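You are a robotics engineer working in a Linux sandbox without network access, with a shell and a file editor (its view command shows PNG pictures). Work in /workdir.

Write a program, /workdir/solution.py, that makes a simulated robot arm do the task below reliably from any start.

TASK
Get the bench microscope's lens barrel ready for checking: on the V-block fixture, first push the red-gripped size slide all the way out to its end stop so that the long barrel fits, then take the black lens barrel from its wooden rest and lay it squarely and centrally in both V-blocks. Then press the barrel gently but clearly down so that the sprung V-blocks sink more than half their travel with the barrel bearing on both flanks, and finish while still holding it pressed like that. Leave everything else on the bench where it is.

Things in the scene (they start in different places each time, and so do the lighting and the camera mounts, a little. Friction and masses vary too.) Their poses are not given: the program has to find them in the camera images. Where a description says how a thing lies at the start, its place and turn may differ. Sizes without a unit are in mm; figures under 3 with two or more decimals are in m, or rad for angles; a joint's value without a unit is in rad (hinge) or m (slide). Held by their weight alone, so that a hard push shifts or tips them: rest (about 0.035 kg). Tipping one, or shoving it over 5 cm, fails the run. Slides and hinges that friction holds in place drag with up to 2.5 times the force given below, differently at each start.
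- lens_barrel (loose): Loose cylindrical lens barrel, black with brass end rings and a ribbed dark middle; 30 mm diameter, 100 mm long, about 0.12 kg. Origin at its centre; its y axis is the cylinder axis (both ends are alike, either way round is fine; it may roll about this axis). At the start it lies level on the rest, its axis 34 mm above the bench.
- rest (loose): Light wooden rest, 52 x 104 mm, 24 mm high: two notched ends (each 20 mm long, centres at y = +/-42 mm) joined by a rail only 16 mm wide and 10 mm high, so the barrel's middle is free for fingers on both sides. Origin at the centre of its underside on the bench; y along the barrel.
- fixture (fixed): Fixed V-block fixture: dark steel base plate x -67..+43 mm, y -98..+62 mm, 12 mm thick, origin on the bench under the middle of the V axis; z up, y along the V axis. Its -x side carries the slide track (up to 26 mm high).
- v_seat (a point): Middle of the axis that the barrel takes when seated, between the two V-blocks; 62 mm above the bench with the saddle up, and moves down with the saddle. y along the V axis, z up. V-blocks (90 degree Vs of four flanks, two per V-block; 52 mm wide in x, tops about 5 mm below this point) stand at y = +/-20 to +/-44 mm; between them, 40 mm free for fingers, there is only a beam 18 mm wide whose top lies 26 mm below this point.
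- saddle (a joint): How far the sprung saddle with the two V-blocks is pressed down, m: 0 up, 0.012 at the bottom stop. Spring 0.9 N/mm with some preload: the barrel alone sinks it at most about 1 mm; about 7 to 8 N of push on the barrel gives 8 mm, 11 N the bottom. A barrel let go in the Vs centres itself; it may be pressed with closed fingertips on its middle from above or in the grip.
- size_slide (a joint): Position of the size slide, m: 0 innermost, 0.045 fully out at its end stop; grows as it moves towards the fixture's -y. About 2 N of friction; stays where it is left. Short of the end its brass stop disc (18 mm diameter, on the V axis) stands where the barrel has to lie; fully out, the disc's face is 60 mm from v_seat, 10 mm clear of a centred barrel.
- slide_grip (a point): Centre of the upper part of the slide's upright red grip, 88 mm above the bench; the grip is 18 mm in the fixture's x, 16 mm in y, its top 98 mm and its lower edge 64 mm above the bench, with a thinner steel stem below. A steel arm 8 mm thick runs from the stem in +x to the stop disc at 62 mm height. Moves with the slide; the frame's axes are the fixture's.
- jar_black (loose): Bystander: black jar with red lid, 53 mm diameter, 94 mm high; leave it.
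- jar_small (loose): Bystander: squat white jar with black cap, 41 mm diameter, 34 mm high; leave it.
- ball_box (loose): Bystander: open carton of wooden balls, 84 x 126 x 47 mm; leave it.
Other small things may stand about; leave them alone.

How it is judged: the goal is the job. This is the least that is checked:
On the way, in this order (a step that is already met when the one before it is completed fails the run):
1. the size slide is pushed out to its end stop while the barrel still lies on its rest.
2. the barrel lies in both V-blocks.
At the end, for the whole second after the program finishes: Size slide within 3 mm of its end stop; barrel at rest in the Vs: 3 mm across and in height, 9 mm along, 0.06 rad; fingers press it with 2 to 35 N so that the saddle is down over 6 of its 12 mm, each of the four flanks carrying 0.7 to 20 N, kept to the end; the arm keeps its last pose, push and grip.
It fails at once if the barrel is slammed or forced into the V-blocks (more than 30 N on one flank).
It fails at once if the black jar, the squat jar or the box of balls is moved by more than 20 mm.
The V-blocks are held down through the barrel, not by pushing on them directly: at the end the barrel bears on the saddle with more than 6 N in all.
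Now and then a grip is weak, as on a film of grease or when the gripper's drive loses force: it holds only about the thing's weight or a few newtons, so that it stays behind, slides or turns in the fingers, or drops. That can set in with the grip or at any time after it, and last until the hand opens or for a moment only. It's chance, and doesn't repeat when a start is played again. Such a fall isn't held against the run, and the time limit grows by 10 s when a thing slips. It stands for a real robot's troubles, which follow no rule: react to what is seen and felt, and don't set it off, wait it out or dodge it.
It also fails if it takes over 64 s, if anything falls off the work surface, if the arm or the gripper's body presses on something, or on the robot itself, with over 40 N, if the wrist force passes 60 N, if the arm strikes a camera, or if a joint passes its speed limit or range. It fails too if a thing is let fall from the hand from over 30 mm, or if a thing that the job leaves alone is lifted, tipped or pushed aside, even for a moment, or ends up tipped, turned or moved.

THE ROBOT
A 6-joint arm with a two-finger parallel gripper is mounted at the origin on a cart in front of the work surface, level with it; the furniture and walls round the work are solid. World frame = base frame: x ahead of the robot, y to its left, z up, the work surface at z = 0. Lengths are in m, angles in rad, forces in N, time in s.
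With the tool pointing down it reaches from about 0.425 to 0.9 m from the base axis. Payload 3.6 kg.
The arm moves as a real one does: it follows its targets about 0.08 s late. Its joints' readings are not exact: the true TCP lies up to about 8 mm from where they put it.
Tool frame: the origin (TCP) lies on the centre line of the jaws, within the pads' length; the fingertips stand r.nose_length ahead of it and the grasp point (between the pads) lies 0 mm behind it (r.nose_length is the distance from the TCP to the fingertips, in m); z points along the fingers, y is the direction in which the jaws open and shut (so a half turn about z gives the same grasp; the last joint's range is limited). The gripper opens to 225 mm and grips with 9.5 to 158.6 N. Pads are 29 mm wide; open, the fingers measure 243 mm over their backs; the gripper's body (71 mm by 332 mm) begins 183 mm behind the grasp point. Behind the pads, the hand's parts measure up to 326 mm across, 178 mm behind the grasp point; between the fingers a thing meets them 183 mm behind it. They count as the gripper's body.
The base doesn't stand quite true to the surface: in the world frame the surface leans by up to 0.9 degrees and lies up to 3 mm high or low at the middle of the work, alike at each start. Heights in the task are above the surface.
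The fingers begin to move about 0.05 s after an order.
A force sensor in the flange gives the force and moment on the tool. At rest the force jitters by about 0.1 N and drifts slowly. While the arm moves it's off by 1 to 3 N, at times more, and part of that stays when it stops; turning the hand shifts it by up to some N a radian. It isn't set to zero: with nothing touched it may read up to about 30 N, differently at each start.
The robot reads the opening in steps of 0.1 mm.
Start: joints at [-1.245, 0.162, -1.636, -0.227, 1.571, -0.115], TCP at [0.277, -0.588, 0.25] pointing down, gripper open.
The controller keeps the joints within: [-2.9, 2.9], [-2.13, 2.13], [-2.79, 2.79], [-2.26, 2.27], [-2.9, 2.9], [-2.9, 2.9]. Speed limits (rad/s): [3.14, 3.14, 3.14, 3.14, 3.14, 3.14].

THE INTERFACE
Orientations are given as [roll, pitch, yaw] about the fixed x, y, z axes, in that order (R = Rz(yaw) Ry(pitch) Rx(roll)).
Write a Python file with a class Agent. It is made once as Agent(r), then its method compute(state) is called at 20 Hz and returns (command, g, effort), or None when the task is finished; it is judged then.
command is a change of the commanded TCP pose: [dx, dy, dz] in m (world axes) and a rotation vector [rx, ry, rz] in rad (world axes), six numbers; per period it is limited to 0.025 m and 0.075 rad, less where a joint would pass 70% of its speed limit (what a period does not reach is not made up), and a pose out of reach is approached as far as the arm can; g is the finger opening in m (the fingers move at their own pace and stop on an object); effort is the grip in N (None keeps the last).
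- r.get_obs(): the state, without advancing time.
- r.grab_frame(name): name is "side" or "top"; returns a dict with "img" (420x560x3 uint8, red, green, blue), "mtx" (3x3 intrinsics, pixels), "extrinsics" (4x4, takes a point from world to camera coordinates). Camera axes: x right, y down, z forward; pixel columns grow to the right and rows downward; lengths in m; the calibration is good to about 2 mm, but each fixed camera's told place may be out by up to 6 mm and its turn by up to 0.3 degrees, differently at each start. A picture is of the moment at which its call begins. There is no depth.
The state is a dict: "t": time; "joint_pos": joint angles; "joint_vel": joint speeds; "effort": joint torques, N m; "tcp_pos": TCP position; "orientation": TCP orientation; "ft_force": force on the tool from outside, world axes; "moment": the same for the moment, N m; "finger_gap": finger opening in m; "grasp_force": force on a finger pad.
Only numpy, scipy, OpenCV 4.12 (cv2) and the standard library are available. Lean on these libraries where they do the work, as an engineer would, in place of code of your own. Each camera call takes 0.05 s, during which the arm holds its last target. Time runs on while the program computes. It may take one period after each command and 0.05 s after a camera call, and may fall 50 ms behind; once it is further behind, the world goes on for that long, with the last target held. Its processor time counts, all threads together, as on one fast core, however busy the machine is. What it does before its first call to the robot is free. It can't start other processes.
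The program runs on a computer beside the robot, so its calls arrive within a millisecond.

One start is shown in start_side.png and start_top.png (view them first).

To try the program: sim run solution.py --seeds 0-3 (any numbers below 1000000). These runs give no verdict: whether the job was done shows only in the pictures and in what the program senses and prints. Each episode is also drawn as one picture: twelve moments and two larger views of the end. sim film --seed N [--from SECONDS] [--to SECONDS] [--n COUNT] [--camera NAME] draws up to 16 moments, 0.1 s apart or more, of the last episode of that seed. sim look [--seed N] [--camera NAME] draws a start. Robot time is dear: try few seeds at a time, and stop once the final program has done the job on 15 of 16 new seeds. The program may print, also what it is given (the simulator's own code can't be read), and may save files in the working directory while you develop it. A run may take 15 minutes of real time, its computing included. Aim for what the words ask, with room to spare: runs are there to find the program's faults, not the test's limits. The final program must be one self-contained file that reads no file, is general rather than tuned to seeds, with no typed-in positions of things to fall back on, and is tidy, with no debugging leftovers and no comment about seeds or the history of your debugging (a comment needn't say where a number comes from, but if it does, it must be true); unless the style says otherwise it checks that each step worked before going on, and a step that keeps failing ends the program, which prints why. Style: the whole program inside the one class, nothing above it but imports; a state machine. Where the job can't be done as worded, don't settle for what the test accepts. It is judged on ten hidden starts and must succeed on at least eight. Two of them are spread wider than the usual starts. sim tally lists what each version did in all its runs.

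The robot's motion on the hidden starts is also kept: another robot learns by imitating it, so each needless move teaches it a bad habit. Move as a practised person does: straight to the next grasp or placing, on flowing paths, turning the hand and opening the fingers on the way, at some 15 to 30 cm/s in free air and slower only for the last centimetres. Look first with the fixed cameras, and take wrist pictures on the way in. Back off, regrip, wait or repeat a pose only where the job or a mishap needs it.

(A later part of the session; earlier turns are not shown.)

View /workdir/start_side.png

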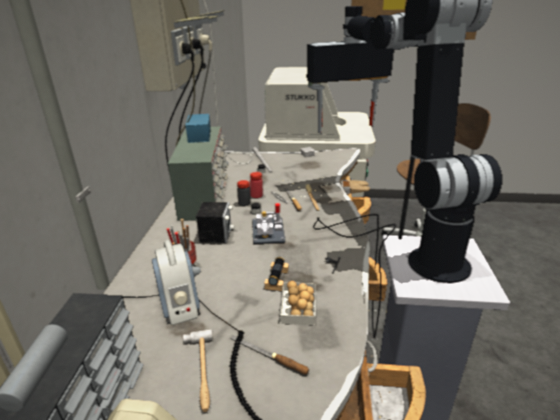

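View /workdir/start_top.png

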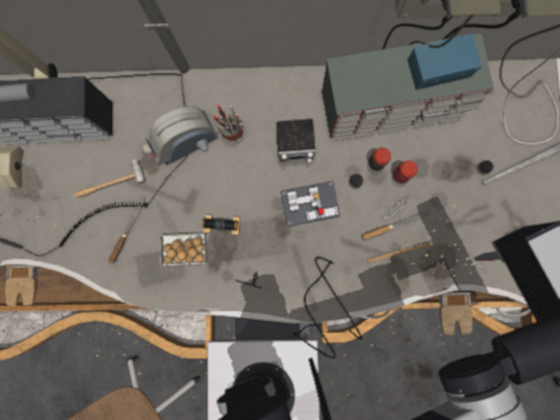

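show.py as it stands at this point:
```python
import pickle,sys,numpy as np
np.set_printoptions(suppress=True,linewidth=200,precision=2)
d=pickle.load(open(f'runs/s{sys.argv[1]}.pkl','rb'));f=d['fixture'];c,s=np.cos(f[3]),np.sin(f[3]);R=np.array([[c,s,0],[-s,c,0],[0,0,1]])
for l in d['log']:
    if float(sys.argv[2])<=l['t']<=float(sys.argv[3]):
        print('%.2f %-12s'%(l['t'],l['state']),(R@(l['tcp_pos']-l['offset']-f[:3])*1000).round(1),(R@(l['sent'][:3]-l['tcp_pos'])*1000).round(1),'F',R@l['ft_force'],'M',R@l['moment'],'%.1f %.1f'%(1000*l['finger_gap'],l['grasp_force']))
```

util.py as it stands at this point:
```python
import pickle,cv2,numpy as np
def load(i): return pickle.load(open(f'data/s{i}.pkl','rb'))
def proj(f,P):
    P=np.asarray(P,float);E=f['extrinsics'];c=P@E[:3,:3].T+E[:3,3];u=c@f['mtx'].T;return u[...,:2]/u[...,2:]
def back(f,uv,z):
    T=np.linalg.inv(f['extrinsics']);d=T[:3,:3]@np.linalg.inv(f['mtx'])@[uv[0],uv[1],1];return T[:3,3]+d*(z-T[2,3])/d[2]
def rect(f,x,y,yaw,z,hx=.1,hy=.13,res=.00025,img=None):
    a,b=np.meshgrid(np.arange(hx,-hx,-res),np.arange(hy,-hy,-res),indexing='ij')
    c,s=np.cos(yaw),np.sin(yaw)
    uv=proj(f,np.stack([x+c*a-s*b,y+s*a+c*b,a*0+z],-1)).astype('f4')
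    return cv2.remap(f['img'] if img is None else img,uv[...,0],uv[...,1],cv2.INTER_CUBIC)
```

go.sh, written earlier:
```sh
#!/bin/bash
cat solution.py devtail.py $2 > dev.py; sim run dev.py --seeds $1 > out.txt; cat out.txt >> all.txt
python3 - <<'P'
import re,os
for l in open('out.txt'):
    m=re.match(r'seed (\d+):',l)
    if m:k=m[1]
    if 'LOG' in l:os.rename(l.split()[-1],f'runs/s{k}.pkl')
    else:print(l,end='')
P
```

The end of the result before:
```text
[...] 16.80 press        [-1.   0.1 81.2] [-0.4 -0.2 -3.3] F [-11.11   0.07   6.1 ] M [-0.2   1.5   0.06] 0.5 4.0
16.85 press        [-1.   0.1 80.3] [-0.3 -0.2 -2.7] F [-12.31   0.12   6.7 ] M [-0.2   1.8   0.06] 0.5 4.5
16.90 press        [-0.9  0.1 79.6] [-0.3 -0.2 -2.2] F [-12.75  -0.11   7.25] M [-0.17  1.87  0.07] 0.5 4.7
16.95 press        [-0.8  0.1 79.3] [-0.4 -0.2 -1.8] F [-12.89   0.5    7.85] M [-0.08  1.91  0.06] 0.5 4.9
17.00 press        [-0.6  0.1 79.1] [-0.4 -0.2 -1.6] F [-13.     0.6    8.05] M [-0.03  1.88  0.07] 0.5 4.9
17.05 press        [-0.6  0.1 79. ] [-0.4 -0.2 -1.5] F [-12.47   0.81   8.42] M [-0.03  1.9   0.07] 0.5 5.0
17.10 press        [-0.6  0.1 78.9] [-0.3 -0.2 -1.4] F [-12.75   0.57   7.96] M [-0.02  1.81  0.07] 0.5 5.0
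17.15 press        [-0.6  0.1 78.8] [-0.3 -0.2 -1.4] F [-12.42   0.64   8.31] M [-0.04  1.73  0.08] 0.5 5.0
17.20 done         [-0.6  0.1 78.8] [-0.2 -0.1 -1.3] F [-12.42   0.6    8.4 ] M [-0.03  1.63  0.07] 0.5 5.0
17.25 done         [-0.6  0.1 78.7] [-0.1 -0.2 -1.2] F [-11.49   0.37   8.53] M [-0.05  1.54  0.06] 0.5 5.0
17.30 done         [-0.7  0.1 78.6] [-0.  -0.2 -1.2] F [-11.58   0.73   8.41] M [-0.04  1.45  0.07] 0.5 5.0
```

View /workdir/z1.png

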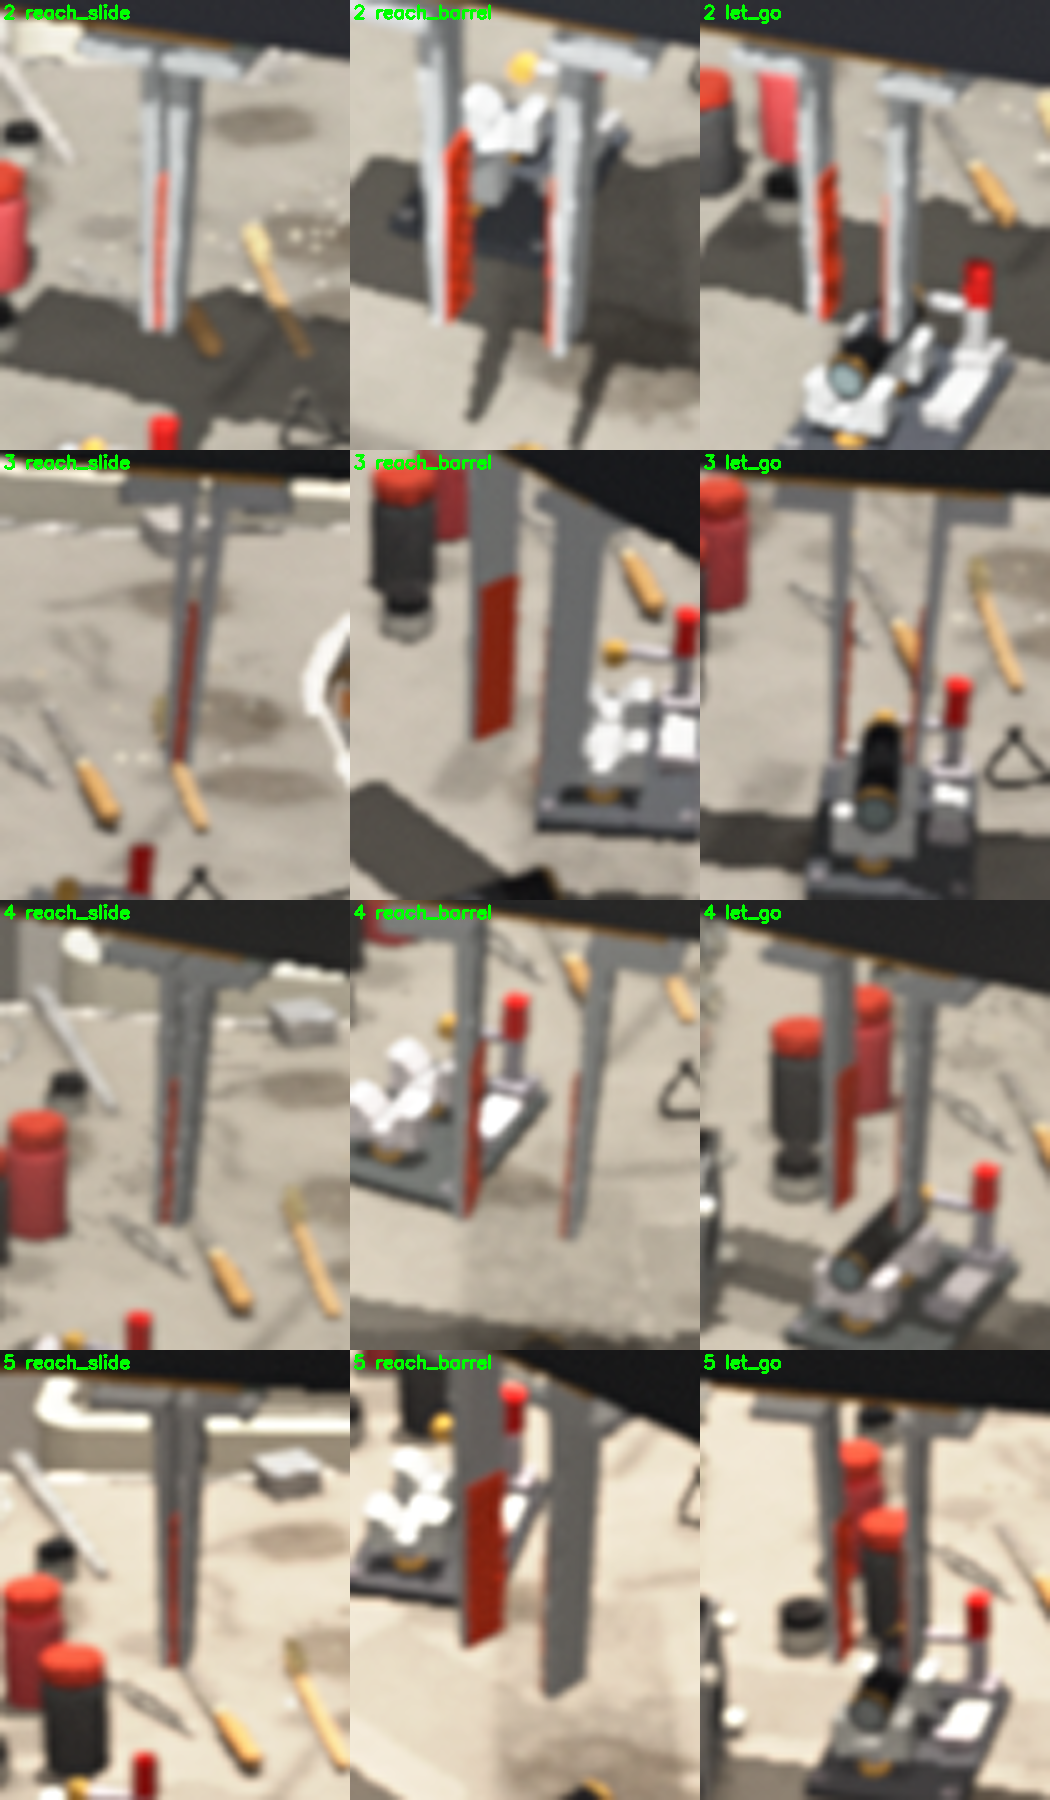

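```bash
cd /workdir; cat > probep.py <<'E'
Dev=Agent
class Agent(Dev):
    AFTER=False
    tilt=0.;tilt_sent=0.
    def command(s):
        c,g,e=super().command()
        d=np.clip(s.tilt-s.tilt_sent,-.008,.008);s.tilt_sent+=d
        c[3],c[4]=d*np.cos(s.goal[3]),d*np.sin(s.goal[3])
        return c,g,e
    def let_go(s):
        s.gap=.042;s.effort=10
        for k in range(4): yield s.command()
        s.tilt=-.05
        for _ in s.follow([s.at_fixture(0,0,.09),s.at_fixture(.0065,-.014,.097)],s.goal[3],slow_start=.008): yield s.command()
        s.gap=.004
        for k in range(16): yield s.command()
        z=s.wrench(6);R=Rotation.from_euler('z',-s.fixture[3])
        def pr(t):
            w=s.wrench()-z;print('   ',t,R.apply(s.hand()-s.fixture[:3]).round(5)*1000,R.apply(w[:3]).round(2),R.apply(w[3:]).round(2),'gap %.2f cmd %.2f'%(1000*s.obs['finger_gap'],1000*s.gap),round(s.obs['grasp_force'],2))
        for k in range(60):
            s.advance(-s.UP,.02);yield s.command()
            if k>8:pr('down')
            if (s.wrench(2)-z)[2]>7:break
        for k in range(15):
            yield s.command()
            if k%2:pr('wait')
        for g in (.0045,.005,.004,.003,.002,.004):
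            s.gap=g
            for k in range(6):
                yield s.command()
                if k%2:pr('gap')
        return 'done'
E
./go.sh 3-4 probep.py | grep -v fit
```

```text
seed 3: ran (18.45 s, 0.85 s of it while the program computed)
  peaks (forces smoothed over 0.04 s; joint_speed as a share of its limit): {'wrist_N': 16.3, 'joint_speed': 0.43}
  printed:
      1.00 look -> reach_slide hand [ 277.2 -587.6  249.1] off [0. 0. 0.]
      3.85 reach_slide -> push_slide hand [410.5 -75.4  94. ] off [-1.9  9.6 -5.2]
      5.25 push_slide -> reach_barrel hand [ 411.7 -130.4   90.6] off [-1.8  9.3 -5.4]
      7.95 reach_barrel -> grasp hand [509.9 116.5  35.7] off [-2.1  9.5 -9.7]
      8.25 grasp -> carry hand [509.5 116.7  34.8] off [-2.1  9.5 -9.7]
      10.60 carry -> seat hand [457.6 -80.6  74.9] off [-1.8  9.3 -5.4]
      11.20 seat -> let_go hand [457.4 -81.6  60. ] off [-1.8  9.3 -5.4]
        down [  5.18 -14.15  90.87] [-0.51 -0.29  1.64] [-0.01  0.05  0.  ] gap 3.96 cmd 4.00 0.64
        down [  5.2  -14.18  89.48] [-0.63 -0.24  4.  ] [ 0.06  0.33 -0.01] gap 3.96 cmd 4.00 1.43
        down [  5.27 -14.18  88.23] [-1.24  0.07  4.9 ] [ 0.09  0.48 -0.01] gap 3.96 cmd 4.00 2.0
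        down [  5.3  -14.19  86.96] [-1.73  0.42  5.82] [ 0.13  0.66 -0.03] gap 4.07 cmd 4.00 2.54
        down [  5.32 -14.21  85.75] [-1.22  1.24  6.51] [ 0.17  0.75 -0.01] gap 4.07 cmd 4.00 3.05
        down [  5.45 -14.25  84.67] [-2.24  1.08  7.14] [ 0.26  0.83 -0.02] gap 4.07 cmd 4.00 3.51
        down [  5.55 -14.28  83.67] [-2.09  0.78  7.11] [ 0.32  0.9  -0.02] gap 4.07 cmd 4.00 3.94
        wait [  5.82 -14.41  82.39] [-2.2   1.41  9.36] [ 0.37  0.99 -0.04] gap 4.07 cmd 4.00 4.44
        wait [  5.93 -14.44  82.2 ] [-2.98  1.27 10.03] [ 0.4   1.01 -0.04] gap 4.07 cmd 4.00 4.53
        wait [  5.88 -14.44  82.02] [-2.48  1.34  9.93] [ 0.35  0.9  -0.03] gap 4.07 cmd 4.00 4.57
        wait [  5.9  -14.39  81.95] [-2.3   1.33 10.39] [ 0.3   0.8  -0.03] gap 4.07 cmd 4.00 4.62
        wait [  5.87 -14.43  81.85] [-2.01  1.35 10.35] [ 0.26  0.71 -0.03] gap 4.07 cmd 4.00 4.65
        wait [  5.9  -14.44  81.82] [-1.59  1.41  9.85] [ 0.22  0.62 -0.02] gap 4.07 cmd 4.00 4.68
        wait [  5.87 -14.47  81.69] [-1.25  0.89 10.26] [ 0.17  0.56 -0.02] gap 4.07 cmd 4.00 4.71
        gap [  5.95 -14.4   81.7 ] [0.38 1.35 9.82] [ 0.28 -0.1   0.  ] gap 4.29 cmd 4.50 4.61
        gap [  6.04 -14.47  81.73] [ 0.74  1.44 10.08] [ 0.37 -0.23 -0.  ] gap 4.52 cmd 4.50 4.7
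        gap [  6.06 -14.43  81.7 ] [ 0.94  1.39 10.09] [ 0.36 -0.29  0.  ] gap 4.52 cmd 4.50 4.72
        gap [  6.08 -14.46  81.7 ] [2.5  2.21 9.75] [ 0.45 -0.86  0.01] gap 4.75 cmd 5.00 4.58
        gap [  6.15 -14.49  81.71] [ 2.23  1.98 10.08] [ 0.48 -0.92  0.02] gap 4.97 cmd 5.00 4.69
        gap [  6.12 -14.49  81.67] [ 2.51  1.81 10.02] [ 0.43 -0.9   0.02] gap 4.97 cmd 5.00 4.7
        gap [  6.04 -14.47  81.58] [-3.39  1.09 10.09] [ 0.48  1.03 -0.05] gap 4.41 cmd 4.00 4.8
        gap [  6.02 -14.45  81.51] [-3.1   1.11 10.28] [ 0.24  1.13 -0.03] gap 4.07 cmd 4.00 4.81
        gap [  5.99 -14.46  81.46] [-3.34  1.12 10.44] [ 0.21  1.13 -0.03] gap 4.07 cmd 4.00 4.83
        gap [  5.99 -14.51  81.49] [-3.01  1.08 10.12] [ 0.33  1.07 -0.04] gap 3.39 cmd 3.00 4.83
        gap [  5.99 -14.58  81.5 ] [-3.35  1.07 10.33] [ 0.32  1.14 -0.04] gap 3.05 cmd 3.00 4.84
        gap [  5.95 -14.58  81.45] [-2.9   0.99 10.05] [ 0.3   1.08 -0.04] gap 3.05 cmd 3.00 4.85
        gap [  5.98 -14.58  81.48] [-2.65  0.26 10.28] [ 0.01  1.13 -0.03] gap 2.37 cmd 2.00 4.83
        gap [  5.94 -14.59  81.44] [-2.99  0.02 10.39] [-0.03  1.21 -0.03] gap 2.03 cmd 2.00 4.86
        gap [  5.94 -14.62  81.44] [-3.03  0.14 10.59] [-0.03  1.15 -0.03] gap 2.03 cmd 2.00 4.86
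        gap [  5.96 -14.56  81.43] [ 3.03 -0.44  9.76] [-0.2  -0.97  0.05] gap 3.28 cmd 4.00 4.76
        gap [  6.01 -14.56  81.46] [ 3.21 -0.52  9.85] [-0.14 -0.98  0.04] gap 3.84 cmd 4.00 4.76
        gap [  5.99 -14.57  81.43] [ 3.77 -0.33 10.27] [-0.14 -1.08  0.04] gap 3.96 cmd 4.00 4.75
      16.15 let_go -> done hand [464.8 -95.5  81.4] off [-1.8  9.3 -5.4]
seed 4: ran (23.82 s, 1.22 s of it while the program computed)
  peaks (forces smoothed over 0.04 s; joint_speed as a share of its limit): {'wrist_N': 9.8, 'joint_speed': 0.33}
  printed:
      0.98 look -> reach_slide hand [ 277.2 -587.6  249. ] off [0. 0. 0.]
      4.03 reach_slide -> push_slide hand [511.  -80.9  92.6] off [ 4.3  5.5 -2.8]
      5.58 push_slide -> reach_barrel hand [ 493.5 -133.5   92.2] off [ 4.8  2.  -4.6]
      8.28 reach_barrel -> grasp hand [437.4 195.4  36.3] off [ 0.6  2.2 -7.5]
      8.58 grasp -> carry hand [437.1 195.2  34.8] off [ 0.6  2.2 -7.5]
    9.0 s: the barrel slipped from the fingers
      8.98 carry -> recover hand [433.  196.1  53.4] off [ 4.8  2.  -4.6]
      10.43 recover -> reach_barrel hand [478.7 -11.4 160.9] off [ 4.8  2.  -4.6]
      12.97 reach_barrel -> grasp hand [438.8 195.5  34. ] off [ 0.2  2.2 -7.3]
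      13.27 grasp -> carry hand [438.8 195.7  33.1] off [ 0.2  2.2 -7.3]
      15.82 carry -> seat hand [ 555.5 -103.8   73.1] off [ 4.8  2.  -4.6]
      16.52 seat -> let_go hand [ 554.6 -103.9   58. ] off [ 4.8  2.  -4.6]
        down [  5.27 -14.53  91.42] [-0.38 -0.56 -0.23] [-0.02  0.02  0.01] gap 3.96 cmd 4.00 0.0
        down [  5.2  -14.53  89.82] [-1.14 -0.04  0.32] [-0.01  0.02  0.01] gap 3.96 cmd 4.00 0.0
        down [  5.25 -14.54  88.41] [-1.42 -0.36  2.08] [-0.04  0.34 -0.  ] gap 3.96 cmd 4.00 1.01
        down [  5.28 -14.52  87.1 ] [-1.84 -0.36  3.89] [-0.05  0.53 -0.  ] gap 3.96 cmd 4.00 1.58
        down [  5.37 -14.53  85.87] [-2.36 -0.15  4.16] [-0.07  0.63 -0.02] gap 4.07 cmd 4.00 2.11
        down [  5.51 -14.54  84.72] [-2.15 -0.89  5.89] [-0.07  0.74 -0.01] gap 4.07 cmd 4.00 2.61
        down [  5.6  -14.56  83.62] [-2.75 -1.03  6.4 ] [-0.08  0.86 -0.01] gap 4.07 cmd 4.00 3.09
        down [  5.76 -14.58  82.65] [-2.42 -0.81  7.71] [-0.09  0.95 -0.02] gap 4.07 cmd 4.00 3.53
        wait [  5.93 -14.54  81.28] [-3.1  -0.63  8.11] [-0.1   1.08 -0.02] gap 4.07 cmd 4.00 4.03
        wait [  6.06 -14.55  81.1 ] [-3.08 -0.68  8.4 ] [-0.09  1.06 -0.01] gap 4.07 cmd 4.00 4.12
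        wait [  6.04 -14.53  80.99] [-2.47 -1.01  8.54] [-0.1   0.89 -0.02] gap 4.07 cmd 4.00 4.17
        wait [  6.03 -14.57  80.87] [-2.03 -0.65  8.65] [-0.1   0.73 -0.01] gap 4.07 cmd 4.00 4.21
        wait [  5.96 -14.58  80.75] [-1.92 -0.76  8.76] [-0.1   0.6  -0.01] gap 4.07 cmd 4.00 4.25
        wait [  5.96 -14.54  80.69] [-1.46 -0.56  8.96] [-0.1   0.48 -0.02] gap 4.07 cmd 4.00 4.28
        wait [  6.   -14.59  80.67] [-1.   -0.5   9.16] [-0.11  0.37 -0.  ] gap 3.96 cmd 4.00 4.3
        gap [  6.06 -14.54  80.62] [ 0.34 -0.36  8.77] [-0.11 -0.26  0.02] gap 4.29 cmd 4.50 4.2
        gap [  6.11 -14.59  80.61] [ 0.6  -0.4   9.23] [-0.11 -0.38  0.01] gap 4.52 cmd 4.50 4.29
        gap [  6.13 -14.57  80.62] [ 1.06 -0.32  8.83] [-0.11 -0.46  0.03] gap 4.52 cmd 4.50 4.3
        gap [  6.16 -14.55  80.59] [ 2.29 -0.09  8.91] [-0.1  -0.97  0.03] gap 4.75 cmd 5.00 4.18
        gap [  6.2  -14.59  80.61] [ 2.66 -0.2   8.91] [-0.11 -1.05  0.03] gap 4.97 cmd 5.00 4.27
        gap [  6.19 -14.54  80.55] [ 2.66 -0.41  9.07] [-0.11 -1.01  0.02] gap 4.97 cmd 5.00 4.29
        gap [  6.15 -14.58  80.51] [-3.07 -0.17  8.99] [-0.1   0.98 -0.02] gap 4.29 cmd 4.00 4.39
        gap [  6.13 -14.6   80.43] [-3.36  0.01  9.13] [-0.08  1.18 -0.03] gap 4.07 cmd 4.00 4.42
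        gap [  6.11 -14.56  80.38] [-3.2  -0.25  9.01] [-0.08  1.19 -0.03] gap 4.07 cmd 4.00 4.44
        gap [  6.09 -14.56  80.36] [-3.04 -0.21  9.36] [-0.05  1.13 -0.03] gap 3.39 cmd 3.00 4.44
        gap [  6.09 -14.57  80.36] [-3.58  0.07  9.01] [-0.05  1.19 -0.02] gap 3.05 cmd 3.00 4.45
        gap [  6.07 -14.53  80.32] [-3.42 -0.12  9.18] [-0.05  1.17 -0.02] gap 3.05 cmd 3.00 4.46
        gap [  6.07 -14.56  80.31] [-3.12 -0.01  9.01] [-0.04  1.12 -0.03] gap 2.37 cmd 2.00 4.41
        gap [  6.05 -14.55  80.28] [-3.3   0.04  9.33] [-0.03  1.11 -0.02] gap 2.03 cmd 2.00 4.46
        gap [  6.06 -14.54  80.28] [-3.15 -0.07  9.44] [-0.05  1.1  -0.02] gap 2.03 cmd 2.00 4.42
        gap [  6.12 -14.54  80.33] [ 2.68 -0.05  9.27] [-0.06 -1.04  0.03] gap 3.28 cmd 4.00 4.39
        gap [  6.14 -14.56  80.32] [ 2.43 -0.11  8.93] [-0.08 -1.    0.03] gap 3.84 cmd 4.00 4.4
        gap [  6.13 -14.55  80.33] [ 2.54 -0.14  9.29] [-0.09 -1.03  0.03] gap 3.96 cmd 4.00 4.35
      21.52 let_go -> done hand [ 556.8 -119.2   80.3] off [ 4.8  2.  -4.6]
seed 3 drawn, picture: /workdir/pics/film_40_3.png
seed 4 drawn, picture: /workdir/pics/film_40_4.png
2 run
```

```bash
cd /workdir; python3 show.py 4 8.4 9.3; python3 - <<'E'
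from util import *
d=pickle.load(open('runs/s4.pkl','rb'))
T=[]
for st,n,o,f in d['pics']:
    if n=='top':T.append(cv2.resize(f['img'][130:300,130:370],None,fx=3.5,fy=3.5,interpolation=cv2.INTER_CUBIC))
cv2.imwrite('z1.png',np.hstack(T)[...,::-1])
E
cat > t5.py <<'E'
from util import *;import time,solution,sys
np.set_printoptions(suppress=True,linewidth=200,precision=1)
class R: nose_length=.011
s=solution.Agent(R())
for k in sys.argv[1:]:
    d=pickle.load(open(f'runs/s{k}.pkl','rb'));s.fixture=d['fixture'];s.fixture_shift=d['fixture_shift'];s.offset=d['fixture_offset'][0]
    for st,n,o,side in d['pics']:
        if st!='let_go':continue
        s.obs=o;axes=side["extrinsics"][:2,:3]
        yaw=o['orientation'][2]+np.pi/2
        fix=s.place(s.fixture_model(.045),s.fixture)
        hand=[(l+20,m,v) for l,m,v in s.place(s.hand_model(o['finger_gap']),np.r_[s.hand(),yaw])]
        bar=lambda a:[(10,m,v) for l,m,v in s.place(s.barrel_model(),np.r_[s.at_fixture(0,a,.0615),s.fixture[3]])]
        mod=lambda p:[(l,m,v+p[1:]@axes) for l,m,v in fix+hand+bar(p[0])]
        t=time.process_time()
        p,q=s.fit(side,mod,[0,*s.fixture_shift],[.003,.0015,.0015],sweep=[np.outer(np.arange(-.024,.025,.006),[1,0,0])],region=fix)
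        t1=time.process_time()
        mod2=lambda p:[(l,m,v+s.fixture_shift@axes) for l,m,v in fix+hand+bar(p[0])]
        p2,q2=s.fit(side,mod2,[0],[.003],sweep=[np.outer(np.arange(-.024,.025,.006),[1])],region=bar(0))
        print(k,p*1000,s.fixture_shift*1000,round(q,2),round(t1-t,3),'|',p2*1000,round(q2,2),round(time.process_time()-t1,3))
E
OMP_NUM_THREADS=1 python3 t5.py 2 5
```

View /workdir/z1.png

```text
8.43 grasp        [-199.4  251.8   35. ] [-0.4  0.1 -1. ] F [-7.46 -0.31 -1.03] M [-0.12  0.31  0.05] 43.6 0.0
8.48 grasp        [-199.4  251.9   34.9] [-0.4  0.1 -0.9] F [-8.09 -0.66 -0.94] M [-0.12  0.31  0.05] 37.4 0.0
8.53 grasp        [-199.4  251.8   34.8] [-0.4  0.2 -0.8] F [-8.74  0.05 -1.32] M [-0.01  0.45  0.05] 30.7 0.1
8.58 carry        [-199.5  251.8   34.8] [3.  3.1 0.7] F [-7.15 -0.28 -0.29] M [-0.09  0.17  0.05] 29.5 35.0
8.63 carry        [-199.5  251.8   34.6] [2.9 2.9 3.9] F [-5.66 -1.5   4.7 ] M [-0.26 -0.32  0.04] 29.5 35.0
8.68 carry        [-199.1  252.3   34.7] [2.3 2.2 6.8] F [-8.25 -0.67 -1.25] M [-0.16  0.42  0.06] 29.5 35.0
8.73 carry        [-199.3  252.4   34.9] [2.3 2.  9.6] F [-6.    0.57 -4.42] M [0.08 0.03 0.06] 29.5 35.1
8.78 carry        [-200.2  252.    36.2] [ 3.   2.3 12.8] F [-7.52  0.23 -4.23] M [-0.08  0.29  0.06] 29.7 10.4
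8.83 carry        [-200.3  251.9   39.1] [ 3.   2.2 15.9] F [-7.49 -0.04 -5.  ] M [-0.08  0.15  0.06] 29.8 8.7
8.88 carry        [-204.2  251.    40.4] [ 4.1  2.2 20.7] F [-7.09  0.74 -3.47] M [-0.01  0.24  0.06] 29.8 8.5
8.93 carry        [-204.1  251.    45.8] [ 5.3  2.5 25.7] F [-7.8   0.13 -4.85] M [-0.15  0.42  0.06] 29.6 8.8
8.98 recover      [-203.6  251.4   53.4] [ 5.9  2.4 30.8] F [-10.42  -0.48   1.98] M [-0.39  1.46  0.06] 23.6 8.0
9.03 recover      [-202.6  252.    62.9] [ 4.7  1.6 23.1] F [-7.45 -0.08 -4.45] M [-0.02  0.24  0.07] 10.3 0.0
9.08 recover      [-201.4  252.8   73.6] [ 3.4  0.7 14. ] F [-7.04 -0.51  5.64] M [-0.08  0.19  0.06] 3.6 0.0
9.13 recover      [-200.1  253.5   80.7] [ 2.1 -0.2  9.8] F [-5.88 -0.17  4.68] M [0.03 0.11 0.06] 1.2 0.0
9.18 recover      [-200.1  253.6   84. ] [ 2.3 -0.9 11. ] F [-8.21  0.76 -1.06] M [0.03 0.14 0.06] 4.2 0.0
9.23 recover      [-200.7  253.2   86.6] [ 3.6 -2.  14.2] F [-6.44 -0.31 -3.88] M [-0.01  0.19  0.07] 9.6 0.0
9.28 recover      [-200.9  252.8   90.3] [ 5.1 -4.3 17.3] F [-7.01  0.46 -5.41] M [0.06 0.27 0.07] 15.9 0.0
2 [-12.9  -5.2   6.4] [-3.8  5.8] 0.63 0.146 | [-10.7] 0.62 0.037
5 [-7.2 -3.1 -0.6] [-2.4 -0.8] 0.49 0.091 | [-6.9] 0.49 0.033
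```

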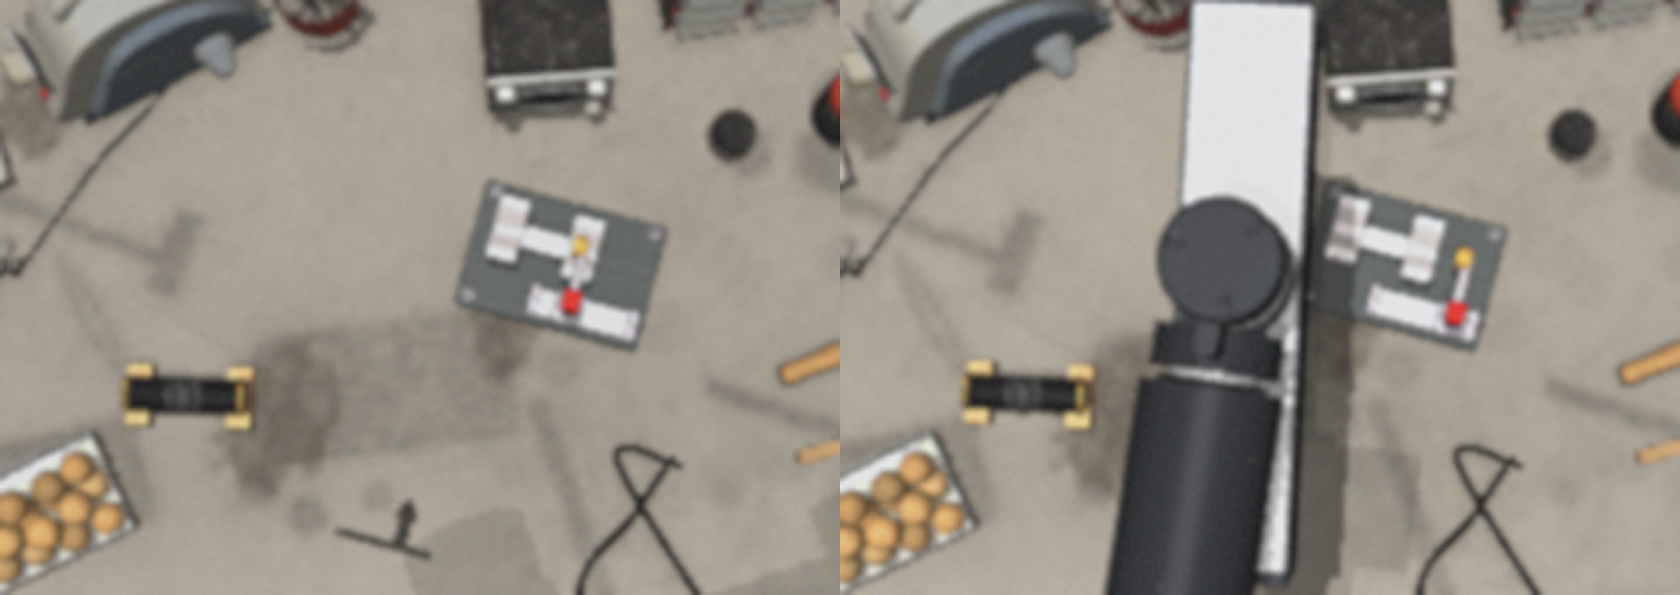

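```bash
cd /workdir; python3 - <<'E'
from util import *
T=[]
for k in (2,5):
  d=pickle.load(open(f'runs/s{k}.pkl','rb'));F=d['fixture'];row=[]
  for st,n,o,f in d['pics']:
    if n=='top' and st=='done':
        a=rect(f,F[0],F[1],F[3],.062,.075,.1,.0003)
        for y in(-.05,0,.05):cv2.line(a,(int((.1-y)/.0003),0),(int((.1-y)/.0003),60),(0,255,0),1)
        row.append(a[:500])
    if n=='side' and st in('done','let_go'):
        x,y=proj(f,F[:3]+[0,0,.06]).astype(int);row.append(cv2.resize(f['img'][y-22:y+28,x-25:x+25],None,fx=10,fy=10,interpolation=cv2.INTER_CUBIC))
  T.append(np.hstack(row))
cv2.imwrite('z1.png',np.vstack(T)[...,::-1])
E
python3 show.py 2 8.5 12.3 | awk 'NR%3==0'
```

View /workdir/z1.png

```text
8.61 grasp        [-138.3  310.6   35.6] [-0.5 -0.1 -1.6] F [-0.2  -4.08 -9.19] M [-0.05 -0.07  0.06] 52.0 0.0
8.76 grasp        [-138.3  310.6   34.8] [-0.3  0.  -0.8] F [-0.35 -4.23 -7.11] M [-0.08 -0.07  0.05] 43.6 0.0
8.91 carry        [-138.3  310.6   34.8] [2.6 3.4 0.7] F [-0.05 -3.66 -7.22] M [-0.01 -0.09  0.05] 29.5 35.0
9.06 carry        [-138.   311.3   34.8] [1.8 2.2 9.7] F [ 1.11 -2.27 -8.68] M [ 0.31 -0.36  0.08] 29.5 35.0
9.21 carry        [-144.   309.4   37.4] [ 3.8  2.6 21.4] F [  0.33  -3.52 -12.54] M [-0.01 -0.1   0.06] 29.5 35.0
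9.36 carry        [-142.5  310.7   60.2] [ 5.6  1.9 25.3] F [-0.52 -3.2  -8.23] M [-0.06 -0.06  0.05] 29.5 35.0
9.51 carry        [-140.   312.8   84.7] [ 5.2 -5.8 13.3] F [-1.29 -3.37 -7.59] M [ 0.24 -0.02  0.07] 29.5 35.0
9.66 carry        [-136.4  304.    97.1] [ 11.3 -19.5   9.3] F [ -1.46  -2.09 -10.59] M [0.19 0.23 0.06] 29.5 35.0
9.81 carry        [-119.9  282.2  110.8] [ 10.2 -33.    0.8] F [-0.04 -1.96 -8.55] M [ 0.27 -0.08  0.05] 29.5 35.0
9.96 carry        [-103.3  245.7  115.8] [ 10.5 -35.   -1.8] F [-0.15 -5.35 -8.22] M [-0.03 -0.05  0.06] 29.5 35.0
10.11 carry        [-86.1 206.8 118. ] [ 10.3 -34.6  -3.1] F [-0.07 -4.48 -8.89] M [-0.04 -0.06  0.05] 29.5 35.0
10.26 carry        [-68.9 167.9 118.7] [ 10.1 -34.2  -3.7] F [-0.21 -4.73 -7.7 ] M [-0.04 -0.07  0.04] 29.5 35.0
10.41 carry        [-51.9 129.  118.5] [ 10.1 -33.8  -4. ] F [-0.88 -4.11 -8.76] M [-0.04 -0.06  0.05] 29.5 35.0
10.56 carry        [-35.6  90.1 117.6] [ 10.7 -33.3  -4.1] F [ -0.39  -3.41 -10.26] M [-0.03 -0.06  0.06] 29.5 35.0
10.71 carry        [-20.7  51.7 117.1] [  9.9 -26.7  -5.7] F [ 0.49 -2.67 -7.73] M [-0.25 -0.13  0.05] 29.5 35.0
10.86 carry        [-10.   21.5 115.5] [  4.1 -16.4  -7. ] F [-0.41 -5.96 -8.46] M [-0.33 -0.16  0.03] 29.5 35.0
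11.01 carry        [ -2.8   4.1 112.6] [  0.1  -4.8 -10.7] F [ 0.69 -5.9  -7.63] M [-0.27 -0.19  0.05] 29.5 35.0
11.16 carry        [ -1.   -0.3 101.5] [ -1.2  -0.2 -17.3] F [-0.32 -3.42 -6.37] M [-0.06 -0.1   0.06] 29.5 35.0
11.31 carry        [-1.6 -0.5 84.1] [-0.2  0.1 -9.7] F [-1.09 -4.54 -9.83] M [ 0.   -0.06  0.07] 29.5 35.0
11.46 carry        [-1.1 -0.4 74.3] [-0.4  0.1 -4.3] F [-0.63 -3.4  -9.39] M [ 0.   -0.11  0.05] 29.5 35.0
11.61 seat         [-1.  -0.4 70.2] [-0.1  0.1 -3.2] F [-1.09 -3.13 -8.79] M [-0.01 -0.1   0.05] 29.5 35.0
11.76 seat         [-0.7 -0.4 67.3] [-0.2  0.2 -3.3] F [ 0.06 -2.9  -8.04] M [ 0.   -0.08  0.05] 29.5 35.0
11.91 seat         [-0.7 -0.4 64.1] [-0.1  0.2 -3.1] F [-0.31 -3.36 -8.23] M [ 0.   -0.08  0.06] 29.5 35.0
12.06 let_go       [-0.6 -0.4 61. ] [-0.   0.3 -2. ] F [-3.39 -4.53 -5.46] M [-0.1   0.95  0.17] 29.5 35.0
12.21 let_go       [-0.5 -0.4 59.4] [ 0.   0.3 -0.4] F [-0.5  -3.82 -8.07] M [-0.1   0.1   0.07] 37.1 0.5
```

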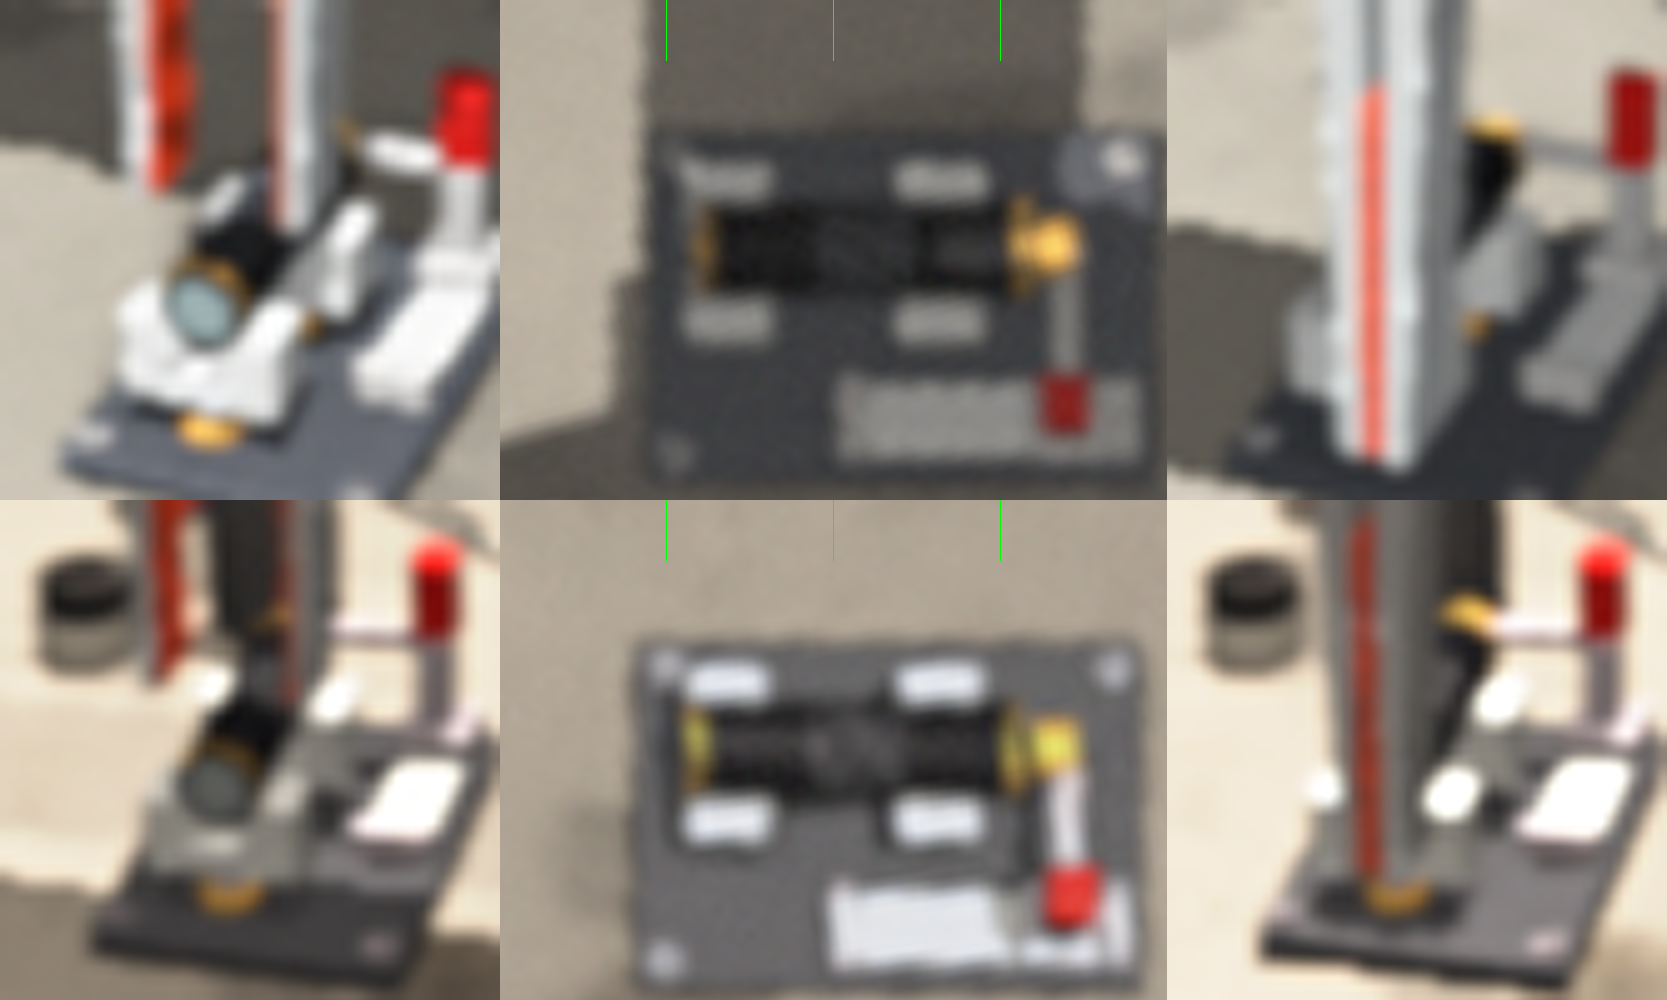

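```bash
cd /workdir; cat > t6.py <<'E'
from util import *;import time,solution,sys
np.set_printoptions(suppress=True,linewidth=200,precision=1)
class R: nose_length=.011
s=solution.Agent(R())
H=[pickle.load(open(f'data/hov{i}.pkl','rb')) for i in range(6)]
T=[]
for i in (2,3,4):
  row=[]
  for P in (H[i]['pics'][2],H[i]['pics'][5]):
    st=P['st'];p=st['tcp_pos'];a=rect(P['top'],p[0],p[1],st['orientation'][2]+np.pi/2,p[2]+.31,.2,.12,.0005)
    cv2.rectangle(a,(240-71,400-332),(240+71,400+332),(0,255,0),1);row.append(a)
  T.append(np.hstack(row))
cv2.imwrite('z1.png',np.vstack([np.hstack(T[:2]),np.hstack([T[2],T[2]*0])])[...,::-1])
E
python3 t6.py
```

View /workdir/z1.png

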